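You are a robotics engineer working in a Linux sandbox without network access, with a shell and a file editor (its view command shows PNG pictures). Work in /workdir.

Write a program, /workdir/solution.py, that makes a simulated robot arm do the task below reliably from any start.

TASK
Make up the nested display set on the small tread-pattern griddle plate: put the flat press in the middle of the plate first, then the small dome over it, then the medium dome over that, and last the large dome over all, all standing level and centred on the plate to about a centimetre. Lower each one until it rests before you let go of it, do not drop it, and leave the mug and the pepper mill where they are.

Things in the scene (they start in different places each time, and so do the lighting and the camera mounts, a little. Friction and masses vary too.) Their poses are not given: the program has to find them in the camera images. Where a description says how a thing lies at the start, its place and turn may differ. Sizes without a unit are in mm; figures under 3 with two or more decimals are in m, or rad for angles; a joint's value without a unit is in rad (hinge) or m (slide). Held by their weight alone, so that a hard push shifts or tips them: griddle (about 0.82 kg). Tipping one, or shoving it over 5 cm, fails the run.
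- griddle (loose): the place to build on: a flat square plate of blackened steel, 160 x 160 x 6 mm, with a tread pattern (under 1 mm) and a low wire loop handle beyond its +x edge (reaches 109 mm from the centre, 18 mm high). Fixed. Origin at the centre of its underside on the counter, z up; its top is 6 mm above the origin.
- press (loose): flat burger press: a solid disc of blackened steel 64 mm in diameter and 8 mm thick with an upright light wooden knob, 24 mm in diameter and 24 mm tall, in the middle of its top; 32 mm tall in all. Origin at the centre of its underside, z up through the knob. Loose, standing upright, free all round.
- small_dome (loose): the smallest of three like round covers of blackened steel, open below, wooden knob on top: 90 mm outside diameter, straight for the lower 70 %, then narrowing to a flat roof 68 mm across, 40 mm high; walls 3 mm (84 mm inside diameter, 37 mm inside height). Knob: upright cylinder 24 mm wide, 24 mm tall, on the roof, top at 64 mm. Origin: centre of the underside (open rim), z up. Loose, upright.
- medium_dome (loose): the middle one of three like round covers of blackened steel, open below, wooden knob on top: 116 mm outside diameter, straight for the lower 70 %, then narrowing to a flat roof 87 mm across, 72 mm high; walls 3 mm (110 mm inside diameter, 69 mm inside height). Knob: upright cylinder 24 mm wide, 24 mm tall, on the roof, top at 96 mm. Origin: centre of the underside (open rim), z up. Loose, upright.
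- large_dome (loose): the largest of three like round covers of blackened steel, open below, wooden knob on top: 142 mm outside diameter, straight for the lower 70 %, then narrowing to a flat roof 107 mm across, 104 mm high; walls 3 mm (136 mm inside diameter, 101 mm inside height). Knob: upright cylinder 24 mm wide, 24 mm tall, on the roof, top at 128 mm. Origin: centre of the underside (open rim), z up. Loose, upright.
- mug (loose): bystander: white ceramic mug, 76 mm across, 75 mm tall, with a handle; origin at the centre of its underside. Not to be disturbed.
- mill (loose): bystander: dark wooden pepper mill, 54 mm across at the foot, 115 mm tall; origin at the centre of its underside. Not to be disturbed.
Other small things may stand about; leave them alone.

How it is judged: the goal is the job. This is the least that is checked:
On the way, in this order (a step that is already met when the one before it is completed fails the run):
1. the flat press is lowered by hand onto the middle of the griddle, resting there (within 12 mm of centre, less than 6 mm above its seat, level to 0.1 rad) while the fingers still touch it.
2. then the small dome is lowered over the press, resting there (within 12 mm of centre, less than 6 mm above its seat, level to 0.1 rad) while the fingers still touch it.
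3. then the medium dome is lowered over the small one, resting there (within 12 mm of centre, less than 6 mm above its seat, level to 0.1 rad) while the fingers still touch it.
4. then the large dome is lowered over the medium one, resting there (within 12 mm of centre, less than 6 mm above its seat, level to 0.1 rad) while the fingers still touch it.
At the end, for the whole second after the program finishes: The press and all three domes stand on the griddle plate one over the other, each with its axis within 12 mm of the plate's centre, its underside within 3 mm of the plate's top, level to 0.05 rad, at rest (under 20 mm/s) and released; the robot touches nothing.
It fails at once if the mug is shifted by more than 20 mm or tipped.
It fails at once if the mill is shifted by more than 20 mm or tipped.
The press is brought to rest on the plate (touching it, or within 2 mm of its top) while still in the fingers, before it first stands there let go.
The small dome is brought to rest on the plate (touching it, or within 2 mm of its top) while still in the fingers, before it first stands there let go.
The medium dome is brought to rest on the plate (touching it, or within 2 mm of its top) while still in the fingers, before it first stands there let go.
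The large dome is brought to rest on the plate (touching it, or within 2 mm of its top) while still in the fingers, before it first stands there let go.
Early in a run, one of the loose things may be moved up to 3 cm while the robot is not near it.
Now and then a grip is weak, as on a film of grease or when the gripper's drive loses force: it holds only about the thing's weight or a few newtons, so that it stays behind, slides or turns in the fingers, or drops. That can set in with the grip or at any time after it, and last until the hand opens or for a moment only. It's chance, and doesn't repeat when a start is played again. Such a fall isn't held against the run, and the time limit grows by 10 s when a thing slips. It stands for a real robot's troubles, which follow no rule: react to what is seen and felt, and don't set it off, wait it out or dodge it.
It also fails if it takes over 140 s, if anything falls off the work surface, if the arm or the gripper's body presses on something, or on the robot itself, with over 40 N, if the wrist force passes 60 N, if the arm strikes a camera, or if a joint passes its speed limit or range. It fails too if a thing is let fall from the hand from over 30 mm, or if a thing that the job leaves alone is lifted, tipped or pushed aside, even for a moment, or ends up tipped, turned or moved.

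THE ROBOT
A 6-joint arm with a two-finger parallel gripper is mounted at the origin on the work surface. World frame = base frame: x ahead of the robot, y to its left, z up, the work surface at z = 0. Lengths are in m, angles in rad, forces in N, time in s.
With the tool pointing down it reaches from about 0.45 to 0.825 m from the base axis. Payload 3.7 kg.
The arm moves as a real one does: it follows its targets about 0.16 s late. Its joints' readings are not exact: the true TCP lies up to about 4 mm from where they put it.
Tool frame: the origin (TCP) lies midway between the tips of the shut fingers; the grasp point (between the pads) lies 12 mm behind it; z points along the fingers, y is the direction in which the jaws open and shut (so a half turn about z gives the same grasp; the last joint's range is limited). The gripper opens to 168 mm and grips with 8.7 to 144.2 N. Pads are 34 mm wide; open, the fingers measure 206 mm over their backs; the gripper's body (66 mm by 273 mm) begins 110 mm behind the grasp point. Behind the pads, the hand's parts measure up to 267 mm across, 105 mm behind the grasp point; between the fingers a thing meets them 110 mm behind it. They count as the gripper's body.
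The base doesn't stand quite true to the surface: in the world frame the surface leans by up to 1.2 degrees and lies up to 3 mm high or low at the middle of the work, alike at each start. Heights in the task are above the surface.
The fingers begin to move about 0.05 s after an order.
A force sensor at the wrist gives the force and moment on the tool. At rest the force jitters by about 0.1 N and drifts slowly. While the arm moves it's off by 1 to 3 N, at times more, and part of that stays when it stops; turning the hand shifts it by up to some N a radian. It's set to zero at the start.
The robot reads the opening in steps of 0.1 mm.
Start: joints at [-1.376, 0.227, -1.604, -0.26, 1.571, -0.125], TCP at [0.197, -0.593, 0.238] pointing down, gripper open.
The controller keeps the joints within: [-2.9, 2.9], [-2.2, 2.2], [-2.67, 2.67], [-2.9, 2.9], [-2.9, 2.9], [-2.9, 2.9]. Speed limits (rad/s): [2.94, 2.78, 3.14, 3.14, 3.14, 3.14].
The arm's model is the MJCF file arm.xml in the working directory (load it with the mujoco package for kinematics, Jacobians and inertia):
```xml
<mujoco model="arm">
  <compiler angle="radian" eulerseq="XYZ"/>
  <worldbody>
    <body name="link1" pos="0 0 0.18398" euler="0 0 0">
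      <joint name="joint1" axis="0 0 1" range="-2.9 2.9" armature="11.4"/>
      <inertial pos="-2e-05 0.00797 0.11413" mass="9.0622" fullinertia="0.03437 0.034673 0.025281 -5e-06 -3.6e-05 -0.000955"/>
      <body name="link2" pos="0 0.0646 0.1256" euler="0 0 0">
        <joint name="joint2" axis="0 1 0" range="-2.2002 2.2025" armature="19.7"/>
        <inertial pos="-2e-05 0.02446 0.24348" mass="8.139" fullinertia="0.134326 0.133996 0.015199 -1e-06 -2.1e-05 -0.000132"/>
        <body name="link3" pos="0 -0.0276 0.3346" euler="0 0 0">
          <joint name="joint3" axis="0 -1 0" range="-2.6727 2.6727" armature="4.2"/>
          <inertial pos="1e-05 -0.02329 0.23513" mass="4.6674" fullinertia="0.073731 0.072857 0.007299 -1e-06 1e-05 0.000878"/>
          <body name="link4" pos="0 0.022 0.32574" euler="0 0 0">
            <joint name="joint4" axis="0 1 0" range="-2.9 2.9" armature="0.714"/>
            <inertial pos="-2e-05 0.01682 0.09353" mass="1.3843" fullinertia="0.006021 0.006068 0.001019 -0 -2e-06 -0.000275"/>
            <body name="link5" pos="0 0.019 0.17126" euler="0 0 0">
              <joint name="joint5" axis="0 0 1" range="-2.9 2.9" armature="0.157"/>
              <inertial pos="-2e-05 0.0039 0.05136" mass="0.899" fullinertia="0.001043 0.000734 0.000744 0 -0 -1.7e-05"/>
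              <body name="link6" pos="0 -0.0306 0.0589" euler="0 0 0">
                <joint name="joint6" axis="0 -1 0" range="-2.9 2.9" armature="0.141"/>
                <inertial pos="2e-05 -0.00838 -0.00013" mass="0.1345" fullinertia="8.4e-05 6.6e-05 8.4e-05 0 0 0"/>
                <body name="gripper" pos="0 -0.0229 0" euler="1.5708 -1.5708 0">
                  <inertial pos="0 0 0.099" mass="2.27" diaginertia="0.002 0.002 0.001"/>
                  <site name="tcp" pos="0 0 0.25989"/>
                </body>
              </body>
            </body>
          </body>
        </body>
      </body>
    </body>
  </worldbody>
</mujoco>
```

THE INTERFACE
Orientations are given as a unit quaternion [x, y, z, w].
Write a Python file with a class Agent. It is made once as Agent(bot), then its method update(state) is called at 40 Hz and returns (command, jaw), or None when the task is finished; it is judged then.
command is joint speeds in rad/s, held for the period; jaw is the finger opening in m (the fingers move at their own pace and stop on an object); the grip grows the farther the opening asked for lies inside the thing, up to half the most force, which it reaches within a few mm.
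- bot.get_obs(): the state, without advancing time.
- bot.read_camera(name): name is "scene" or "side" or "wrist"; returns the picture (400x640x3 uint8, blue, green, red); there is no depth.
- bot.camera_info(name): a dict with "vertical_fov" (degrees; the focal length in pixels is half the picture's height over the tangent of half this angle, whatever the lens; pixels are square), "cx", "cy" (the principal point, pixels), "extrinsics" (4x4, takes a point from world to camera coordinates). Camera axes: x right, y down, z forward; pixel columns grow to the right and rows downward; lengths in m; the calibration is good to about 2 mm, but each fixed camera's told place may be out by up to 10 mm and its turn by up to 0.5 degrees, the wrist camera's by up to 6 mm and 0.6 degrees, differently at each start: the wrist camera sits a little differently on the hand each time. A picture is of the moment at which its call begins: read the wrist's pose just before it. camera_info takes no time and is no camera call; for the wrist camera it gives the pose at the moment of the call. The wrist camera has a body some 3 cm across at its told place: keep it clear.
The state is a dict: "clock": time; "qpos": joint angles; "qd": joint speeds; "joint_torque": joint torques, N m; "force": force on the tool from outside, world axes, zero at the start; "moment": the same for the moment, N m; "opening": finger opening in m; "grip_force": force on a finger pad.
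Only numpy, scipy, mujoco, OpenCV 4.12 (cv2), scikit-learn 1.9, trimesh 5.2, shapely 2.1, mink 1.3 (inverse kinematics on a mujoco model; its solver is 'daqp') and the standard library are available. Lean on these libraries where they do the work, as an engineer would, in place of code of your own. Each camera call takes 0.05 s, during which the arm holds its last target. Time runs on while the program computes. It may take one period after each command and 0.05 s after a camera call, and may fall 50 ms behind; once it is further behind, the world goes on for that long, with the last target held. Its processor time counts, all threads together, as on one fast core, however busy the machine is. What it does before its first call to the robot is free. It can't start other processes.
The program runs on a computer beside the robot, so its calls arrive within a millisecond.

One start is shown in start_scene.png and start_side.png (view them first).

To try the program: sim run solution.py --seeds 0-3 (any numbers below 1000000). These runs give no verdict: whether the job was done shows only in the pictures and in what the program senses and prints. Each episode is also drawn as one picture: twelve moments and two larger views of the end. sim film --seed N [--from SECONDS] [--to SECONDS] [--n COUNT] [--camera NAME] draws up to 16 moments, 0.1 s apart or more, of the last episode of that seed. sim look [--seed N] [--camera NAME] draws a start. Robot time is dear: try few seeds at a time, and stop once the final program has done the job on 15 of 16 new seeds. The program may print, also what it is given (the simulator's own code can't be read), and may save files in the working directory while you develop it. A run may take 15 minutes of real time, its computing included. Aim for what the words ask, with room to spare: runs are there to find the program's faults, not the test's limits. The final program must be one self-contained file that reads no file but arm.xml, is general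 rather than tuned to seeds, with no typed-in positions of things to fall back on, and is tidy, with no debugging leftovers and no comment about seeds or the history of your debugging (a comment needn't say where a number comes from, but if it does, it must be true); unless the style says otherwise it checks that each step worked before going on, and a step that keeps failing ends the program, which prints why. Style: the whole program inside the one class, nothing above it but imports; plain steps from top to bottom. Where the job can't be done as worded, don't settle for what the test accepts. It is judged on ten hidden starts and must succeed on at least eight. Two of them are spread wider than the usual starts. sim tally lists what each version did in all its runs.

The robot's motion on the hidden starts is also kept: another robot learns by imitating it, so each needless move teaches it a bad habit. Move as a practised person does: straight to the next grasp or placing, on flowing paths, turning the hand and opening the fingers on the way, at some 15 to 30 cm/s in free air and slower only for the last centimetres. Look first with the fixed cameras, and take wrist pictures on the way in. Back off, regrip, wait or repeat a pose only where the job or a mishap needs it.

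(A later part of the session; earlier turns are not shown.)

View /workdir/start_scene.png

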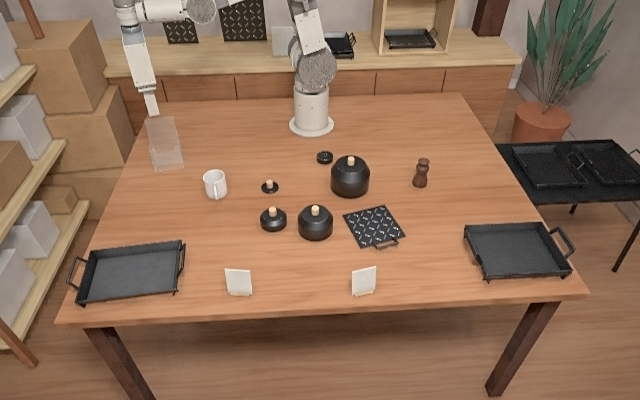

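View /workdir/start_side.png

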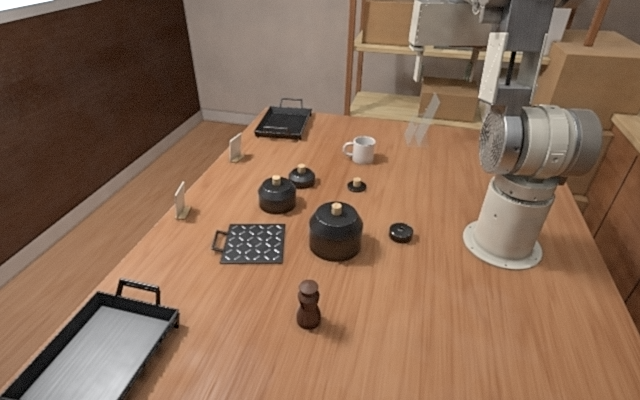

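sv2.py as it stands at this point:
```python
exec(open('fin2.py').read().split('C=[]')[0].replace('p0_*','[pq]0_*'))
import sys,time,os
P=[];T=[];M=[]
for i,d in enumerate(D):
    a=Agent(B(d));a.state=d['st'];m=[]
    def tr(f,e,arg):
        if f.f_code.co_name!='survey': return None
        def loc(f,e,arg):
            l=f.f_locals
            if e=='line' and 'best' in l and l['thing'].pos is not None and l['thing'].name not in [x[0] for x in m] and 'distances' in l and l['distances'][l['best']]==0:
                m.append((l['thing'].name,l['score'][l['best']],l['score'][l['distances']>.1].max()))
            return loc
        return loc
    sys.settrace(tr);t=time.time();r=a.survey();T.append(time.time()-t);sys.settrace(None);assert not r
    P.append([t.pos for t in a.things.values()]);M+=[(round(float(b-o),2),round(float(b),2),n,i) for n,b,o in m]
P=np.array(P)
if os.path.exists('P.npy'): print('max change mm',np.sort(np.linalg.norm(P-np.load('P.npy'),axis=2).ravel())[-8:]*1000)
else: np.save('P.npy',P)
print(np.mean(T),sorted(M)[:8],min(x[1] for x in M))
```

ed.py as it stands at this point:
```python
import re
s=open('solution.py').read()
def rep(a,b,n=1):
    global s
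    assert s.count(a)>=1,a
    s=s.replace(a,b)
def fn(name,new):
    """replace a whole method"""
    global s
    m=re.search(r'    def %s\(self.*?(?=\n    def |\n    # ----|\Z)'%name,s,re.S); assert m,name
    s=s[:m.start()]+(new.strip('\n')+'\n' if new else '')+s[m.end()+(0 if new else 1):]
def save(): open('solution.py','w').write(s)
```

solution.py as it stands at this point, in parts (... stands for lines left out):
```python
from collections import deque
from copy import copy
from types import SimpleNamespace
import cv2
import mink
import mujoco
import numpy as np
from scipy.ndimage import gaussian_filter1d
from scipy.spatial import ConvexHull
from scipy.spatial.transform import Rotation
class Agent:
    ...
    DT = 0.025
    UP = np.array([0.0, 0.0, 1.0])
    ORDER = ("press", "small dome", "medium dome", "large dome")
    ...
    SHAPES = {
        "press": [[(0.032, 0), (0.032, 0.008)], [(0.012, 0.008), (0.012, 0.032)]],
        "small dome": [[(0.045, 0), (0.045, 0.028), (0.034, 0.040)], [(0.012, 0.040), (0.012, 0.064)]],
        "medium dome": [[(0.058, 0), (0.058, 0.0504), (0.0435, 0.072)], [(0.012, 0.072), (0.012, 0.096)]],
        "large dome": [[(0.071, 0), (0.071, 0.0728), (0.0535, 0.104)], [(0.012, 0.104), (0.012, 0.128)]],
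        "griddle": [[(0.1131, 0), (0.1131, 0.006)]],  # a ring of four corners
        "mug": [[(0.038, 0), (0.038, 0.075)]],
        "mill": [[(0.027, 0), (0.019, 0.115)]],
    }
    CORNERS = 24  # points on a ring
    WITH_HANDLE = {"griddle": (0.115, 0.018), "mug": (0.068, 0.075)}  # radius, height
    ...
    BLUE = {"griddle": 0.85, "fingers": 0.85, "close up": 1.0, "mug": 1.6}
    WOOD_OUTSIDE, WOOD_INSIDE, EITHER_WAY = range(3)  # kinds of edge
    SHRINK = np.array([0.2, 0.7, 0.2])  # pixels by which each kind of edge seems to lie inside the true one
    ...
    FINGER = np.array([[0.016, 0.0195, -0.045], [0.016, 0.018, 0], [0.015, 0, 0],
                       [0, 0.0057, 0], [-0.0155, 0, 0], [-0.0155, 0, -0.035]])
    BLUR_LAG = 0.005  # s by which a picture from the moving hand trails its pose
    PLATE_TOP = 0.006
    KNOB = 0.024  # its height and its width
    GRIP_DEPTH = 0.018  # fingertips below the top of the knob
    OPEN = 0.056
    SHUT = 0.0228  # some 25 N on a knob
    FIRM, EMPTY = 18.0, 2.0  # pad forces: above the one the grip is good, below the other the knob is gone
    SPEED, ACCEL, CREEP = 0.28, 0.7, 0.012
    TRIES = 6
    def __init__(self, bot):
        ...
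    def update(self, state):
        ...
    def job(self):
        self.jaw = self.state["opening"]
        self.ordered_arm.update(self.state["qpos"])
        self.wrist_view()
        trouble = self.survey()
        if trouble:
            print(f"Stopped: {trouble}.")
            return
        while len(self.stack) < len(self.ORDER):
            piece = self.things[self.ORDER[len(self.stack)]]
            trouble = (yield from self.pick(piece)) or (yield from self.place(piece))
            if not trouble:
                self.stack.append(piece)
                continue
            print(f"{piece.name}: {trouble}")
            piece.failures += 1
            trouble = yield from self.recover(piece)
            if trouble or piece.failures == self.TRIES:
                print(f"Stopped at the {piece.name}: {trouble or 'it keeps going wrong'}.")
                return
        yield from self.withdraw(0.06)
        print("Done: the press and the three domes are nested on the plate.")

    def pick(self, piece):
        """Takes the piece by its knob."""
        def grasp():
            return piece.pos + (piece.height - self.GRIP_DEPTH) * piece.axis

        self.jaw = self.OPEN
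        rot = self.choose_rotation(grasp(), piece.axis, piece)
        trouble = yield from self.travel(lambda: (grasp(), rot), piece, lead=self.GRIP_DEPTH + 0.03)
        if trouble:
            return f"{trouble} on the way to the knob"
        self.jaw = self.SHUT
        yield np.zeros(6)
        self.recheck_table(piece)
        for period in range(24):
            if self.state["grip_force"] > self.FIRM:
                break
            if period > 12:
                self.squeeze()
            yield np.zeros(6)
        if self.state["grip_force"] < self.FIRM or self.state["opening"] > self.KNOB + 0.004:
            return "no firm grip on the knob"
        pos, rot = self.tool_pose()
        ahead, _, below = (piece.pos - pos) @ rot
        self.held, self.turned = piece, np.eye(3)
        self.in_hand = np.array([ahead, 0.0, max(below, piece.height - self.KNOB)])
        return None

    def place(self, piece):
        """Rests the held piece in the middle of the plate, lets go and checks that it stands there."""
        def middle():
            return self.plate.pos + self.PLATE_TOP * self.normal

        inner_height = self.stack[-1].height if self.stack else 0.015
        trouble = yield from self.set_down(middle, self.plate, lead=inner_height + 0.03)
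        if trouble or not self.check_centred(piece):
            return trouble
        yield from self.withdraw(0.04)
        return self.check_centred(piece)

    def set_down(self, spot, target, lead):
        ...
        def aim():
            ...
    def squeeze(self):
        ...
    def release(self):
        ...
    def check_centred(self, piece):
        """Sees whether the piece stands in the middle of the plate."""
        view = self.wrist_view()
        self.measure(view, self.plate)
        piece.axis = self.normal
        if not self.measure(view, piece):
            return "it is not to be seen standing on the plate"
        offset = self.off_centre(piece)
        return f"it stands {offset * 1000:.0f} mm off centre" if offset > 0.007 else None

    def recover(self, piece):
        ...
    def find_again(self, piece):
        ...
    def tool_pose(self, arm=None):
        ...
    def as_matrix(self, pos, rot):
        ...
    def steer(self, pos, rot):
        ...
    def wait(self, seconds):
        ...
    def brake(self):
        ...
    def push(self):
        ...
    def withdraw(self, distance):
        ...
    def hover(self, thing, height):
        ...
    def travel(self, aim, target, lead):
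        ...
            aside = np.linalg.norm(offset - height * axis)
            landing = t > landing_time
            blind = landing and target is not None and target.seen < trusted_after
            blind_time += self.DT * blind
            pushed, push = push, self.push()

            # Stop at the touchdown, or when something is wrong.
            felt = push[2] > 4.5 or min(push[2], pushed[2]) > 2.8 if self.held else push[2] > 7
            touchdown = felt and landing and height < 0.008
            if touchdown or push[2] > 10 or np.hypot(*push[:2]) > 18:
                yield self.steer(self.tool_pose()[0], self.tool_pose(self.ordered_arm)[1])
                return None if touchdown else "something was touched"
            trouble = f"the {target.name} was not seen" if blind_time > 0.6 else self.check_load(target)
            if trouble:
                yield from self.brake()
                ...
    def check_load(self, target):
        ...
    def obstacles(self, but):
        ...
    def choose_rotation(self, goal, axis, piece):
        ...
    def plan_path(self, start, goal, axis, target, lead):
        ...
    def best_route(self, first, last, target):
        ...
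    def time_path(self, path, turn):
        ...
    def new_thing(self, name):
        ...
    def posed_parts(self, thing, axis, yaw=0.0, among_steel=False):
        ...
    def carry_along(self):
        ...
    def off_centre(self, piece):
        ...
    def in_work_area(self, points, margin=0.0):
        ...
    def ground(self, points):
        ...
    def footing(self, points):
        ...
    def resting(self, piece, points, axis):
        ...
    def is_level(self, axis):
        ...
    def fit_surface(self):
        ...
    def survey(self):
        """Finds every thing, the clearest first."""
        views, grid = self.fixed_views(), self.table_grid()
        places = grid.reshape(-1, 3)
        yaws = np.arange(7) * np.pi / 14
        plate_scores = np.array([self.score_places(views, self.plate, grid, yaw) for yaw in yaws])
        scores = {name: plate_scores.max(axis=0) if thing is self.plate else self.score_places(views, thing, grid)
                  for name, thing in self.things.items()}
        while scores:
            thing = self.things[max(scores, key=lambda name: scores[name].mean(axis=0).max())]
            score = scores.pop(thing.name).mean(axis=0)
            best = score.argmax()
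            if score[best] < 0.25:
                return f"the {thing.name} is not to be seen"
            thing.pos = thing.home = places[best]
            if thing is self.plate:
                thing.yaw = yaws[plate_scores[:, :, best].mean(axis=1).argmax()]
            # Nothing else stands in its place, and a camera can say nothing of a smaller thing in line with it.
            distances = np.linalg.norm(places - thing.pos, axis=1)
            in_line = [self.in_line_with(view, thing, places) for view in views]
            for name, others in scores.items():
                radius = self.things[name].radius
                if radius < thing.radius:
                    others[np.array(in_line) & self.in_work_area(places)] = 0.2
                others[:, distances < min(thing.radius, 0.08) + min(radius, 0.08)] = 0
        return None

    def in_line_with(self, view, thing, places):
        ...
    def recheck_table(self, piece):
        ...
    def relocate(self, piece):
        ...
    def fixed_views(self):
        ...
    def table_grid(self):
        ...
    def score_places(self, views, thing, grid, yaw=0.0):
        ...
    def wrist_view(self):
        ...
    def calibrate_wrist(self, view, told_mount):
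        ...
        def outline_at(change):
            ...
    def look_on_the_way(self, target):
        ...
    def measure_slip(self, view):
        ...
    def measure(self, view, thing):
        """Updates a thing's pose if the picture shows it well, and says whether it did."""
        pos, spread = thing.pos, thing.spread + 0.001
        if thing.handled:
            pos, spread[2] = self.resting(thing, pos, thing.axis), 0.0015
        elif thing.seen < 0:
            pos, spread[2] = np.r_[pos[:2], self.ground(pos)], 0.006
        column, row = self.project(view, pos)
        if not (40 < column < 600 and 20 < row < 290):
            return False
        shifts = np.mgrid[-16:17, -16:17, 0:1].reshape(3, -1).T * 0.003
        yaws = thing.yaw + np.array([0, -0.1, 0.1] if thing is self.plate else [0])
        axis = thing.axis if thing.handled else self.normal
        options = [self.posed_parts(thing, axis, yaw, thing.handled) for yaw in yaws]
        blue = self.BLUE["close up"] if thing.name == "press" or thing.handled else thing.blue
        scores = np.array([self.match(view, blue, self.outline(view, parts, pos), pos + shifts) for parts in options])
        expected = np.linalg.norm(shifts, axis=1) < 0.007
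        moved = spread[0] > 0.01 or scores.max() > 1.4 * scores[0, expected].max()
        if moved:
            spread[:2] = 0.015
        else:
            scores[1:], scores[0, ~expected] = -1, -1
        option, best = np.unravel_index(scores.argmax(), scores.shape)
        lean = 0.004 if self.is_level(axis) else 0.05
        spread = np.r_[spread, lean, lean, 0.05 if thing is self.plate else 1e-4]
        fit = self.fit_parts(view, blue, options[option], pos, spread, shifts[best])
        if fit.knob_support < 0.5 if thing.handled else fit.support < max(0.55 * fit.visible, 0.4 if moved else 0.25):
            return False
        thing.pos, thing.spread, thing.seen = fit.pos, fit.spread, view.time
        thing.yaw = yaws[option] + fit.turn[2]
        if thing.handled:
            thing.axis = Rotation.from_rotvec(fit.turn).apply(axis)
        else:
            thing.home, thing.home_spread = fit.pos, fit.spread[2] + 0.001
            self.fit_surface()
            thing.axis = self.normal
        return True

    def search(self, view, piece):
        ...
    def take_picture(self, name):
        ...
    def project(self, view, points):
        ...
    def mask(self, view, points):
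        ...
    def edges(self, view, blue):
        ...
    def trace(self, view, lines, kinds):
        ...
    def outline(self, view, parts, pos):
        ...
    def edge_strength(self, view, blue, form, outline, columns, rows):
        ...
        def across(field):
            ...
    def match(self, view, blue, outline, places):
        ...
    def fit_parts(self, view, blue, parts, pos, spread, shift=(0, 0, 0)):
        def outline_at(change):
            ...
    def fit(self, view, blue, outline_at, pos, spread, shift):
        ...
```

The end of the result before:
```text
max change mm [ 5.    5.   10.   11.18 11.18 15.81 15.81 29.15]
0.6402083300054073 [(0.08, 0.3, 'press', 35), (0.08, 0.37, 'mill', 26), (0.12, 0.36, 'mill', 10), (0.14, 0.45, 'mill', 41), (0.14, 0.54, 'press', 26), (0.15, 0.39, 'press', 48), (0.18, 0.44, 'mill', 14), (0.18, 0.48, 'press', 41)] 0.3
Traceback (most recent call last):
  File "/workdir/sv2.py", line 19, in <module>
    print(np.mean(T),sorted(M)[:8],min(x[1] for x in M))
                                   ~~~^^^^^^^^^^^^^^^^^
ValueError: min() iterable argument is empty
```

```bash
cd /workdir; cat >> sv2.py <<'E'
d=np.linalg.norm(P-np.load('P.npy'),axis=2);ims=[];Q=np.load('P.npy')
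for i,j in zip(*np.where(d>.011)):
    a=Agent(B(D[i]));a.state=D[i]['st'];th=list(a.things.values())[j];print(i,th.name,d[i,j]);r=[]
    for v in a.fixed_views():
        im=cv2.resize(v.image,None,fx=4,fy=4)
        for p,c in((Q[i,j],(0,0,255)),(P[i,j],(0,255,0))):
            for q in a.project(v,a.outline(v,a.posed_parts(th,a.UP),p).points+p): cv2.circle(im,tuple((q*4+1.5).astype(int)),2,c,-1)
        r.append(cv2.getRectSubPix(im,(320,320),tuple(a.project(v,p+[0,0,.04])*4)))
    ims.append(np.vstack(r))
if ims: cv2.imwrite('pics/a.png',np.hstack(ims))
E
python sv2.py
```

View /workdir/pics/a.png

```text
max change mm [ 5.    5.   10.   11.18 11.18 15.81 15.81 29.15]
0.6426795944571495 [(0.08, 0.3, 'press', 35), (0.08, 0.37, 'mill', 26), (0.12, 0.36, 'mill', 10), (0.14, 0.45, 'mill', 41), (0.14, 0.54, 'press', 26), (0.15, 0.39, 'press', 48), (0.18, 0.44, 'mill', 14), (0.18, 0.48, 'press', 41)] 0.3
21 small dome 0.01581138830084191
26 mill 0.02915475947422643
34 griddle 0.011180339887498959
35 griddle 0.01581138830084191
44 medium dome 0.011180339887498959
```

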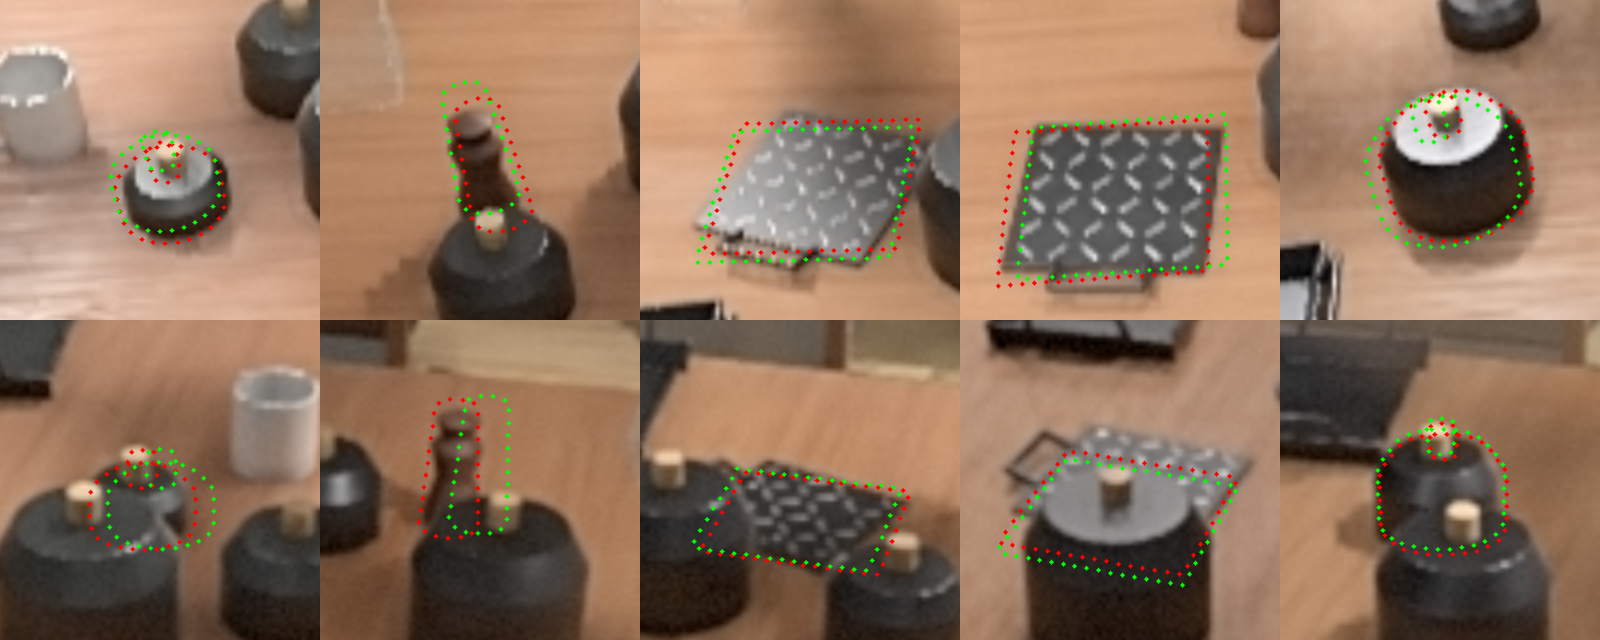

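```bash
cd /workdir; cat > e8.py <<'E'
from ed import *
rep('''        while scores:
''','''        plain_scores = {name: score.mean(axis=0) for name, score in scores.items()}
        while scores:
''')
rep('''            best = score.argmax()
            if score[best] < 0.25:
                return f"the {thing.name} is not to be seen"
''','''            if score.max() < 0.25:
                return f"the {thing.name} is not to be seen"
            nearby = np.linalg.norm(places - places[score.argmax()], axis=1) < 0.04
            best = (plain_scores[thing.name] * nearby).argmax()
''')
rep('''        yaws = thing.yaw + np.array([0, -0.1, 0.1] if thing is self.plate else [0])
''','''        turns = [0, -0.1, 0.1, -0.2, 0.2, -0.3, 0.3] if thing.seen < 0 else [0, -0.1, 0.1]
        yaws = thing.yaw + np.array(turns if thing is self.plate else [0])
''')
save()
E
python e8.py; python sv2.py; sed -n '/def best_route/,/def take_picture/p' solution.py; awk 'length>120{print FILENAME": "FNR": "length}' solution.py; python -m pyflakes solution.py 2>/dev/null
```

```text
max change mm [ 0.    0.    0.    0.    5.    5.   11.18 15.81]
0.6609392240643501 [(-0.04, 0.2, 'press', 48), (0.06, 0.35, 'mill', 26), (0.08, 0.3, 'press', 35), (0.12, 0.33, 'medium dome', 44), (0.12, 0.36, 'mill', 10), (0.14, 0.45, 'mill', 41), (0.14, 0.54, 'press', 26), (0.17, 0.39, 'small dome', 21)] 0.2
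34 griddle 0.011180339887498959
35 griddle 0.01581138830084191
    def best_route(self, first, last, target):
        """The shortest of some bowed routes, each drawn taut over what stands in its way."""
        hang, width = 0.0, self.OPEN / 2 + 0.02
        if self.held:
            lean = np.linalg.norm(np.cross(self.held.axis, self.normal))
            hang, width = self.in_hand[2] + lean * self.held.radius, self.held.radius + lean * self.in_hand[2]
        u = np.linspace(0, 1, 60)
        rise = last[2] - first[2]
        arch = first[2] + rise * (u * (2 - u) if rise > 0 else u * u)
        routes = []
        for bow in np.linspace(-0.4, 0.4, 17):
            route = first + np.outer(u, last - first) + np.outer(4 * u * (1 - u) * bow, np.cross(self.UP, last - first))
            floor = np.where(self.in_work_area(route, margin=-0.04), arch, np.maximum(arch, first[2]))
            cost = 0.0
            for thing, radius, top in self.obstacles(target if self.held else None):
                near = np.linalg.norm((route - thing.pos)[:, :2], axis=1) < radius + width + 0.025
                floor[near] = np.maximum(floor[near], top + hang + 0.03)
                if self.held and thing is not self.plate and thing not in self.stack:
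                    cost += near.mean() * np.linalg.norm(last - first) * (0.4 if thing.name in self.ORDER else 1.0)
            hull = ConvexHull(np.vstack([np.column_stack([u, floor]), [[0, -1], [1, -1]]])).vertices
            hull = np.sort(hull[hull < len(u)])
            route[:, 2] = np.interp(u, u[hull], floor[hull])
            reach = np.linalg.norm(route[:, :2], axis=1)
            cost += 10 * max(min(0.45, reach[0], reach[-1]) - reach.min(), reach.max() - max(0.79, reach[0], reach[-1]))
            cost += np.linalg.norm(np.diff(np.vstack([first, route, last]), axis=0), axis=1).sum()
            routes.append((cost, route))
        return min(routes, key=lambda entry: entry[0])[1]

    def time_path(self, path, turn):
        """The time at each path point, within the limits on speed and acceleration."""
        steps = np.maximum(np.linalg.norm(np.diff(path, axis=0), axis=1), 1e-6)
        along = np.r_[0, np.cumsum(steps)]
        bend = np.linalg.norm(np.gradient(np.gradient(path, along, axis=0), along, axis=0), axis=1)
        speed = np.minimum(min(self.SPEED, 0.7 * along[-1] / max(turn, 0.01)), np.sqrt(1.0 / (bend + 1e-6)))
        to_go = along[-1] - along
        speed = np.minimum(speed, self.CREEP + 4.5 * np.maximum(to_go - 0.0145, 0) if self.held else 0.03 + 4 * to_go)
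        speed[[0, -1]] = 0.0
        speed = np.sqrt((speed ** 2 + 2 * self.ACCEL * np.abs(along[:, None] - along)).min(axis=1))
        return np.r_[0, np.cumsum(2 * steps / (speed[1:] + speed[:-1]))]

    # ---------------------------------------------------------------- the things

    def new_thing(self, name):
        parts = self.SHAPES[name]
        angles = np.pi / 4 + np.linspace(0, 2 * np.pi, 4 if name == "griddle" else self.CORNERS, endpoint=False)
        circle = np.column_stack([np.cos(angles), np.sin(angles), 0 * angles])
        return SimpleNamespace(
            name=name, radius=parts[0][0][0], height=parts[-1][-1][1], blue=self.BLUE.get(name, 0.6),
            parts=[np.vstack([radius * circle + z * self.UP for radius, z in part]) for part in parts],
            bounds=[self.WITH_HANDLE[name]] if name in self.WITH_HANDLE else [(p[0][0], p[-1][1]) for p in parts],
            pos=None, axis=self.UP, yaw=0.0, spread=np.full(3, 0.015), seen=-np.inf,
            home=None, home_spread=np.inf, handled=False, failures=0)

    def posed_parts(self, thing, axis, yaw=0.0, among_steel=False):
        """The thing's parts about its origin, turned to this axis and yaw, each with its kind of edge.

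        Against other steel a piece's body may be the lighter or the darker; the rim of its roof helps out.
        """
        rot = Rotation.align_vectors([axis], [self.UP])[0] * Rotation.from_rotvec(yaw * self.UP)
        parts = [rot.apply(points) for points in thing.parts]
        if not among_steel:
            return list(zip(parts, (self.WOOD_OUTSIDE, self.WOOD_INSIDE)))
        roof = [(parts[0][-self.CORNERS:], self.EITHER_WAY)] if thing.name != "press" else []
        return [(parts[0], self.EITHER_WAY), (parts[1], self.WOOD_INSIDE)] + roof

    def carry_along(self):
        """Puts the held piece where the hand has it."""
        if self.held:
            pos, rot = self.tool_pose()
            self.held.pos, self.held.axis = pos + rot @ self.in_hand, -rot @ self.turned[:, 2]
            self.held.spread, self.held.handled = np.array([0.005, 0.005, 0.001]), True

    def off_centre(self, piece):
        return np.linalg.norm(np.cross(piece.pos - self.plate.pos, self.normal))

    def in_work_area(self, points, margin=0.0):
        x, y = points[..., 0], points[..., 1]
        return (np.abs(np.hypot(x, y) - 0.64) < 0.25 + margin) & (np.abs(np.arctan2(y, x)) < 1.1 + 4 * margin)

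    def ground(self, points):
        """The height of the work surface under these points."""
        return (points[..., :2] - [0.6, 0]) @ self.surface[:2] + self.surface[2]

    def footing(self, points):
        """The height of what is under these points: the plate's top or the work surface."""
        from_plate = Rotation.from_rotvec(-self.plate.yaw * self.UP).apply(points - self.plate.pos)
        plate_top = self.plate.pos[2] - self.ground(self.plate.pos) + self.PLATE_TOP
        return self.ground(points) + plate_top * (np.abs(from_plate[..., :2]).max(axis=-1) < 0.08)

    def resting(self, piece, points, axis):
        """These places of the piece's origin, at the height at which the low side of its rim rests."""
        downhill = piece.radius * (axis * (axis @ self.normal) - self.normal)
        lean = np.linalg.norm(downhill) / piece.radius
        lowest = points if self.is_level(axis) else points + downhill / lean
        height = self.footing(lowest) + self.ground(points) - self.ground(lowest) + piece.radius * lean
        return points + np.multiply.outer(height - points[..., 2], self.UP)

    def is_level(self, axis):
        return axis @ self.normal > np.cos(0.05)

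    def fit_surface(self):
        """Takes the surface's lean and height from where the wrist camera found the things standing."""
        rows = [np.r_[thing.home[:2] - [0.6, 0], 1, thing.home[2]] / thing.home_spread for thing in self.things.values()]
        rows = np.vstack(rows + [np.eye(3, 4) / [[0.012], [0.012], [0.004]]])
        self.surface = np.linalg.lstsq(rows[:, :3], rows[:, 3], rcond=None)[0]
        normal = np.r_[-self.surface[:2], 1]
        self.normal = normal / np.linalg.norm(normal)

    # ---------------------------------------------------------------- the fixed cameras

    def survey(self):
        """Finds every thing, the clearest first."""
        views, grid = self.fixed_views(), self.table_grid()
        places = grid.reshape(-1, 3)
        yaws = np.arange(7) * np.pi / 14
        plate_scores = np.array([self.score_places(views, self.plate, grid, yaw) for yaw in yaws])
        scores = {name: plate_scores.max(axis=0) if thing is self.plate else self.score_places(views, thing, grid)
                  for name, thing in self.things.items()}
        plain_scores = {name: score.mean(axis=0) for name, score in scores.items()}
        while scores:
            thing = self.things[max(scores, key=lambda name: scores[name].mean(axis=0).max())]
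            score = scores.pop(thing.name).mean(axis=0)
            if score.max() < 0.25:
                return f"the {thing.name} is not to be seen"
            nearby = np.linalg.norm(places - places[score.argmax()], axis=1) < 0.04
            best = (plain_scores[thing.name] * nearby).argmax()
            thing.pos = thing.home = places[best]
            if thing is self.plate:
                thing.yaw = yaws[plate_scores[:, :, best].mean(axis=1).argmax()]
            # Nothing else stands in its place, and a camera can say nothing of a smaller thing in line with it.
            distances = np.linalg.norm(places - thing.pos, axis=1)
            in_line = [self.in_line_with(view, thing, places) for view in views]
            for name, others in scores.items():
                radius = self.things[name].radius
                if radius < thing.radius:
                    others[np.array(in_line) & self.in_work_area(places)] = 0.2
                others[:, distances < min(thing.radius, 0.08) + min(radius, 0.08)] = 0
        return None

    def in_line_with(self, view, thing, places):
        """Which of these places fall within the thing's outline in the picture."""
        cover = SimpleNamespace(matrix=view.matrix, clear=view.clear.copy())
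        self.mask(cover, self.posed_parts(thing, self.UP, thing.yaw)[0][0] + thing.pos)
        pixels = np.clip(self.project(view, places + 0.02 * self.UP), 0, np.array(view.clear.shape[::-1]) - 1)
        return cover.clear[pixels[:, 1].astype(int), pixels[:, 0].astype(int)] == 0

    def recheck_table(self, piece):
        """Sees whether anything that the piece will be carried to or past has been moved."""
        views = self.fixed_views()
        square = np.moveaxis(np.mgrid[-10:11, -10:11, 0:1][..., 0], 0, -1) * 0.005
        for thing in self.things.values():
            if thing is not piece and thing not in self.stack:
                score = self.score_places(views, thing, square + thing.pos, thing.yaw).mean(axis=0)
                if score.max() > max(0.4, score[len(score) // 2] + 0.2):
                    thing.pos = thing.pos + square.reshape(-1, 3)[score.argmax()]
                    thing.spread, thing.seen = np.full(3, 0.015), -np.inf

    def relocate(self, piece):
        """Looks for one piece elsewhere on the table, and says whether it was found."""
        grid = self.table_grid()
        places, score = grid.reshape(-1, 3), self.score_places(self.fixed_views(), piece, grid).mean(axis=0)
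        for thing in self.things.values():
            if thing is not self.plate:
                score[np.linalg.norm(places - thing.pos, axis=1) < thing.radius + piece.radius] = 0
        piece.pos = places[score.argmax()]
        return score.max() > 0.35

    def fixed_views(self):
        return [self.take_picture(name) for name in ("scene", "side")]

    def table_grid(self):
        return np.moveaxis(np.mgrid[0.15:0.9:0.005, -0.8:0.8:0.005, 0:1][..., 0], 0, -1)

    def score_places(self, views, thing, grid, yaw=0.0):
        """For each picture, how well it shows the thing standing at each place of a 5 mm grid."""
        places = grid.reshape(-1, 3)
        inside = np.flatnonzero(self.in_work_area(places))
        tiles = (places[inside, :2] - places[0, :2]) // 0.25 @ [100, 1]
        parts = self.posed_parts(thing, self.UP, yaw)
        scores = []
        for view in views:
            score = np.zeros(len(places), np.float32)
            for tile in np.unique(tiles):
                these = inside[tiles == tile]
                outline = self.outline(view, parts, places[these].mean(axis=0))
                score[these] = self.match(view, thing.blue, outline, places[these])
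            # Each camera's told pose is a little out, so their peaks may lie some way apart.
            score = cv2.dilate(score.reshape(grid.shape[:2]), np.ones((5, 5)))
            scores.append(cv2.GaussianBlur(score, (0, 0), 1.0).ravel())
        return np.array(scores)

    # ---------------------------------------------------------------- the wrist camera

    def wrist_view(self):
        """A wrist picture with the hand itself masked out."""
        self.state = self.bot.get_obs()
        told_mount = self.bot.camera_info("wrist")["extrinsics"] @ self.as_matrix(*self.tool_pose())
        self.sensed_arm.update(self.state["qpos"] - self.BLUR_LAG * self.state["qd"])
        pos, rot = self.tool_pose(self.sensed_arm)
        view = self.take_picture("wrist")
        if self.mount_support < 0.9 and not self.held and not self.things["press"].handled:
            self.calibrate_wrist(view, told_mount)
        view.matrix = view.lens @ (self.mount @ np.linalg.inv(self.as_matrix(pos, rot)))[:3]
        gap = self.state["opening"] / 2
        boxes = [((-0.031, 0.031), (-0.16, 0.16), (-0.15, -0.128))]
        for side in (-1, 1):
            boxes.append(((-0.017, 0.017), (side * gap, side * (gap + 0.021)), (-0.13, 0.001)))
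            boxes.append(((-0.03, 0.03), (side * (gap + 0.01), side * (gap + 0.06)), (-0.13, -0.116)))
        for box in boxes:
            self.mask(view, np.array(np.meshgrid(*box)).reshape(3, -1).T @ rot.T + pos)
        return view

    def calibrate_wrist(self, view, told_mount):
        """Finds the camera's true mount from where it sees the fingers; the clearest picture counts."""
        def outline_at(change):
            points = outline.points - eye
            return SimpleNamespace(**{**vars(outline), "points": points + np.cross(change[3:6], points)})

        view = copy(view)
        view.matrix, blue = view.lens @ told_mount[:3], self.BLUE["fingers"]
        eye = np.linalg.inv(told_mount)[:3, 3]
        finger = self.FINGER + [0, self.state["opening"] / 2, 0]
        outline = self.trace(view, [finger[::-1], finger * [1, -1, 1]], [self.WOOD_OUTSIDE] * 2)
        shifts = np.mgrid[-8:9, -8:9, -6:7:2].reshape(3, -1).T * 0.001
        shift = shifts[self.match(view, blue, outline, shifts).argmax()]
        fit = self.fit(view, blue, outline_at, eye, np.repeat([0.004, 0.005], 3), shift)
        if fit.support > self.mount_support:
            turn = Rotation.from_rotvec(fit.turn).as_matrix()
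            self.mount = told_mount @ self.as_matrix(fit.pos - turn @ eye, turn)
            self.mount_support = fit.support
            for thing in self.things.values():
                thing.spread = thing.spread + 0.003

    def look_on_the_way(self, target):
        """Takes a picture, measures the load and the target now and leaves the rest for the next periods."""
        view = self.wrist_view()
        if self.held:
            self.measure_slip(view)
            self.carry_along()
            self.mask(view, self.posed_parts(self.held, self.held.axis)[0][0] * [1.04, 1.04, 1] + self.held.pos)
        if target:
            self.measure(view, target)
        others = [self.things[name] for name in self.ORDER] + ([] if self.stack else [self.plate])
        self.chores = deque((view, thing) for thing in others if thing is not target and not thing.handled)

    def measure_slip(self, view):
        """Sees whether the held piece has slid down or swung about its knob between the fingers."""
        view = copy(view)
        view.matrix, piece, blue = view.lens @ self.mount[:3], self.held, self.BLUE["close up"]
        to_knob = (piece.height - self.KNOB / 2) * self.UP
        knob = self.in_hand - self.turned @ to_knob
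        slides = np.outer(np.arange(-0.005, self.GRIP_DEPTH, 0.001), self.UP)
        guesses = []
        for swing in (0.0,) if piece.name == "press" else (0.0, -0.05, 0.05, -0.1, 0.1):
            turned = self.turned @ Rotation.from_rotvec([0, swing, 0]).as_matrix()
            parts = [((points - to_knob) * [1, -1, -1] @ turned.T, kind)
                     for points, kind in self.posed_parts(piece, self.UP, among_steel=True)]
            scores = self.match(view, blue, self.outline(view, parts, knob), knob + slides)
            guesses.append((scores.max() - 0.5 * abs(swing), slides[scores.argmax()], turned, parts))
        _, slide, turned, parts = max(guesses, key=lambda guess: guess[0])
        spread = np.array([0.0007, 0.0007, 0.01, 0.002, 0.002 if piece.name == "press" else 0.02, 1e-4])
        fit = self.fit_parts(view, blue, parts, knob, spread, slide)
        turned = Rotation.from_rotvec(fit.turn * [0, 1, 0]).as_matrix() @ turned
        swung = np.linalg.norm(turned[:, 2] - self.turned[:, 2]) > 0.04
        if fit.support > 0.7 * fit.visible and (swung or abs(fit.pos[2] - knob[2]) > 0.005):
            self.turned = turned if swung else self.turned
            self.in_hand = np.r_[knob[:2], fit.pos[2]] + self.turned @ to_knob

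    def measure(self, view, thing):
        """Updates a thing's pose if the picture shows it well, and says whether it did."""
        pos, spread = thing.pos, thing.spread + 0.001
        if thing.handled:
            pos, spread[2] = self.resting(thing, pos, thing.axis), 0.0015
        elif thing.seen < 0:
            pos, spread[2] = np.r_[pos[:2], self.ground(pos)], 0.006
        column, row = self.project(view, pos)
        if not (40 < column < 600 and 20 < row < 290):
            return False
        shifts = np.mgrid[-16:17, -16:17, 0:1].reshape(3, -1).T * 0.003
        turns = [0, -0.1, 0.1, -0.2, 0.2, -0.3, 0.3] if thing.seen < 0 else [0, -0.1, 0.1]
        yaws = thing.yaw + np.array(turns if thing is self.plate else [0])
        axis = thing.axis if thing.handled else self.normal
        options = [self.posed_parts(thing, axis, yaw, thing.handled) for yaw in yaws]
        blue = self.BLUE["close up"] if thing.name == "press" or thing.handled else thing.blue
        scores = np.array([self.match(view, blue, self.outline(view, parts, pos), pos + shifts) for parts in options])
        expected = np.linalg.norm(shifts, axis=1) < 0.007
        moved = spread[0] > 0.01 or scores.max() > 1.4 * scores[0, expected].max()
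        if moved:
            spread[:2] = 0.015
        else:
            scores[1:], scores[0, ~expected] = -1, -1
        option, best = np.unravel_index(scores.argmax(), scores.shape)
        lean = 0.004 if self.is_level(axis) else 0.05
        spread = np.r_[spread, lean, lean, 0.05 if thing is self.plate else 1e-4]
        fit = self.fit_parts(view, blue, options[option], pos, spread, shifts[best])
        if fit.knob_support < 0.5 if thing.handled else fit.support < max(0.55 * fit.visible, 0.4 if moved else 0.25):
            return False
        thing.pos, thing.spread, thing.seen = fit.pos, fit.spread, view.time
        thing.yaw = yaws[option] + fit.turn[2]
        if thing.handled:
            thing.axis = Rotation.from_rotvec(fit.turn).apply(axis)
        else:
            thing.home, thing.home_spread = fit.pos, fit.spread[2] + 0.001
            self.fit_surface()
            thing.axis = self.normal
        return True

    def search(self, view, piece):
        """Looks for a fallen piece, level or leaning, around where it was last. Says whether it was found."""
        blue = self.BLUE["close up"]
        around = piece.pos + np.mgrid[-30:31, -30:31, 0:1].reshape(3, -1).T * 0.003
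        leans = [(0.0, 0.0)] + [(tilt, heading) for tilt, count in ((0.18, 8), (0.38, 12), (0.6, 16))
                                for heading in np.arange(count) * 2 * np.pi / count]
        guesses = []
        for tilt, heading in leans:
            axis = Rotation.from_rotvec([tilt * np.cos(heading), tilt * np.sin(heading), 0]).apply(self.normal)
            places = self.resting(piece, around, axis)
            parts = self.posed_parts(piece, axis, among_steel=True)
            scores = self.match(view, blue, self.outline(view, parts, places.mean(axis=0)), places)
            guesses.append((scores.max(), places[scores.argmax()], axis))
        fits = []
        for _, pos, axis in guesses[:1] + sorted(guesses[1:], key=lambda guess: -guess[0])[:4]:
            lean = 0.005 if self.is_level(axis) else 0.08
            for _ in range(2):
                fit = self.fit_parts(view, blue, self.posed_parts(piece, axis, among_steel=True),
                                     self.resting(piece, pos, axis), np.array([0.01, 0.01, 0.001, lean, lean, 1e-4]))
                pos, axis = fit.pos, Rotation.from_rotvec(fit.turn).apply(axis)
            fits.append((fit.support + 0.3 * fit.knob_support + 0.05 * self.is_level(axis), fit, axis))
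        _, fit, axis = max(fits, key=lambda entry: entry[0])
        if fit.knob_support < 0.55 or fit.support < 0.45 * fit.visible:
            return False
        piece.pos, piece.spread, piece.seen, piece.handled = fit.pos, fit.spread, view.time, True
        piece.axis = self.normal if self.is_level(axis) else axis
        return True

    # ---------------------------------------------------------------- outlines in pictures

    def take_picture(self, name):
solution.py: 498: 121
```

```bash
cd /workdir; cat > e9.py <<'E'
from ed import *
rep('''        rows = [np.r_[thing.home[:2] - [0.6, 0], 1, thing.home[2]] / thing.home_spread for thing in self.things.values()]
''','''        rows = [np.r_[thing.home[:2] - [0.6, 0], 1, thing.home[2]] / thing.home_spread
                for thing in self.things.values()]
''')
rep('''        self.wrist_view()
        trouble = self.survey()''','''        self.wrist_view()  # calibrates the wrist camera on the open fingers
        trouble = self.survey()''')
rep('''        if fit.knob_support < 0.5 if thing.handled else fit.support < max(0.55 * fit.visible, 0.4 if moved else 0.25):
''','''        enough = max(0.55 * fit.visible, 0.4 if moved else 0.25)
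        if (fit.knob_support < 0.5) if thing.handled else (fit.support < enough):
''')
rep('''            felt = push[2] > 4.5 or min(push[2], pushed[2]) > 2.8 if self.held else push[2] > 7
''','''            felt = (push[2] > 4.5 or min(push[2], pushed[2]) > 2.8) if self.held else push[2] > 7
''')
rep('''        if trouble or not self.check_centred(piece):
            return trouble
        yield from self.withdraw(0.04)
''','''        if trouble:
            return trouble
        if self.check_centred(piece) is None:
            return None
        yield from self.withdraw(0.04)  # a second look, with the fingers out of the way
''')
rep('''    def new_thing(self, name):
''','''    def new_thing(self, name):
        """A thing's shape and what is known of it.

        spread is the uncertainty of pos, seen the time the wrist camera last measured it, home where it
        stood on the surface, and handled tells that it has been in the hand or has fallen.
        """
''')
rep('''    def in_work_area(self, points, margin=0.0):
''','''    def in_work_area(self, points, margin=0.0):
        """Whether points lie in the sector of the table that the arm reaches and the fixed cameras search."""
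''')
rep('"""Sees whether the piece stands in the middle of the plate."""','"""Checks by a wrist picture that the piece stands in the middle of the plate."""')
save()
E
python e9.py; sim run solution.py --seeds 200-207
```

```text
seed 200: ran (32.81 s, 1.51 s of it while the program computed)
  peaks (forces smoothed over 0.04 s; joint_speed as a share of its limit): {'wrist_N': 22.76, 'joint_speed': 0.29}
  printed:
    medium dome: it slipped from the fingers while it was carried
    medium dome: it slipped from the fingers while it was carried
    Done: the press and the three domes are nested on the plate.
seed 201: ran (32.89 s, 0.57 s of it while the program computed)
  peaks (forces smoothed over 0.04 s; joint_speed as a share of its limit): {'wrist_N': 11.44, 'joint_speed': 0.29}
  printed:
    Done: the press and the three domes are nested on the plate.
seed 202: ran (28.85 s, 0.5 s of it while the program computed)
  peaks (forces smoothed over 0.04 s; joint_speed as a share of its limit): {'wrist_N': 24.47, 'joint_speed': 0.29}
  printed:
    Done: the press and the three domes are nested on the plate.
seed 203: ran (27.67 s, 0.47 s of it while the program computed)
  peaks (forces smoothed over 0.04 s; joint_speed as a share of its limit): {'wrist_N': 10.92, 'joint_speed': 0.29}
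  printed:
    Done: the press and the three domes are nested on the plate.
seed 204: ran (28.31 s, 0.53 s of it while the program computed)
  peaks (forces smoothed over 0.04 s; joint_speed as a share of its limit): {'wrist_N': 14.43, 'joint_speed': 0.29}
  printed:
    Done: the press and the three domes are nested on the plate.
seed 205: ran (30.06 s, 0.53 s of it while the program computed)
  peaks (forces smoothed over 0.04 s; joint_speed as a share of its limit): {'wrist_N': 10.91, 'joint_speed': 0.31}
  printed:
    Done: the press and the three domes are nested on the plate.
seed 206: ran (30.77 s, 0.49 s of it while the program computed)
  peaks (forces smoothed over 0.04 s; joint_speed as a share of its limit): {'wrist_N': 10.51, 'joint_speed': 0.34}
  printed:
    Done: the press and the three domes are nested on the plate.
seed 207: stopped at 4.94 s: the arm or the gripper's body pressed on something with over 40 N (4.94 s, 0.45 s of it while the program computed)
  peaks (forces smoothed over 0.04 s; joint_speed as a share of its limit): {'wrist_N': 49.44, 'joint_speed': 0.83}
seed 200 drawn, picture: /workdir/pics/film_105_200.png
seed 201 drawn, picture: /workdir/pics/film_105_201.png
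seed 202 drawn, picture: /workdir/pics/film_105_202.png
seed 203 drawn, picture: /workdir/pics/film_105_203.png
seed 204 drawn, picture: /workdir/pics/film_105_204.png
seed 205 drawn, picture: /workdir/pics/film_105_205.png
seed 206 drawn, picture: /workdir/pics/film_105_206.png
seed 207 drawn, picture: /workdir/pics/film_105_207.png
8 run
```

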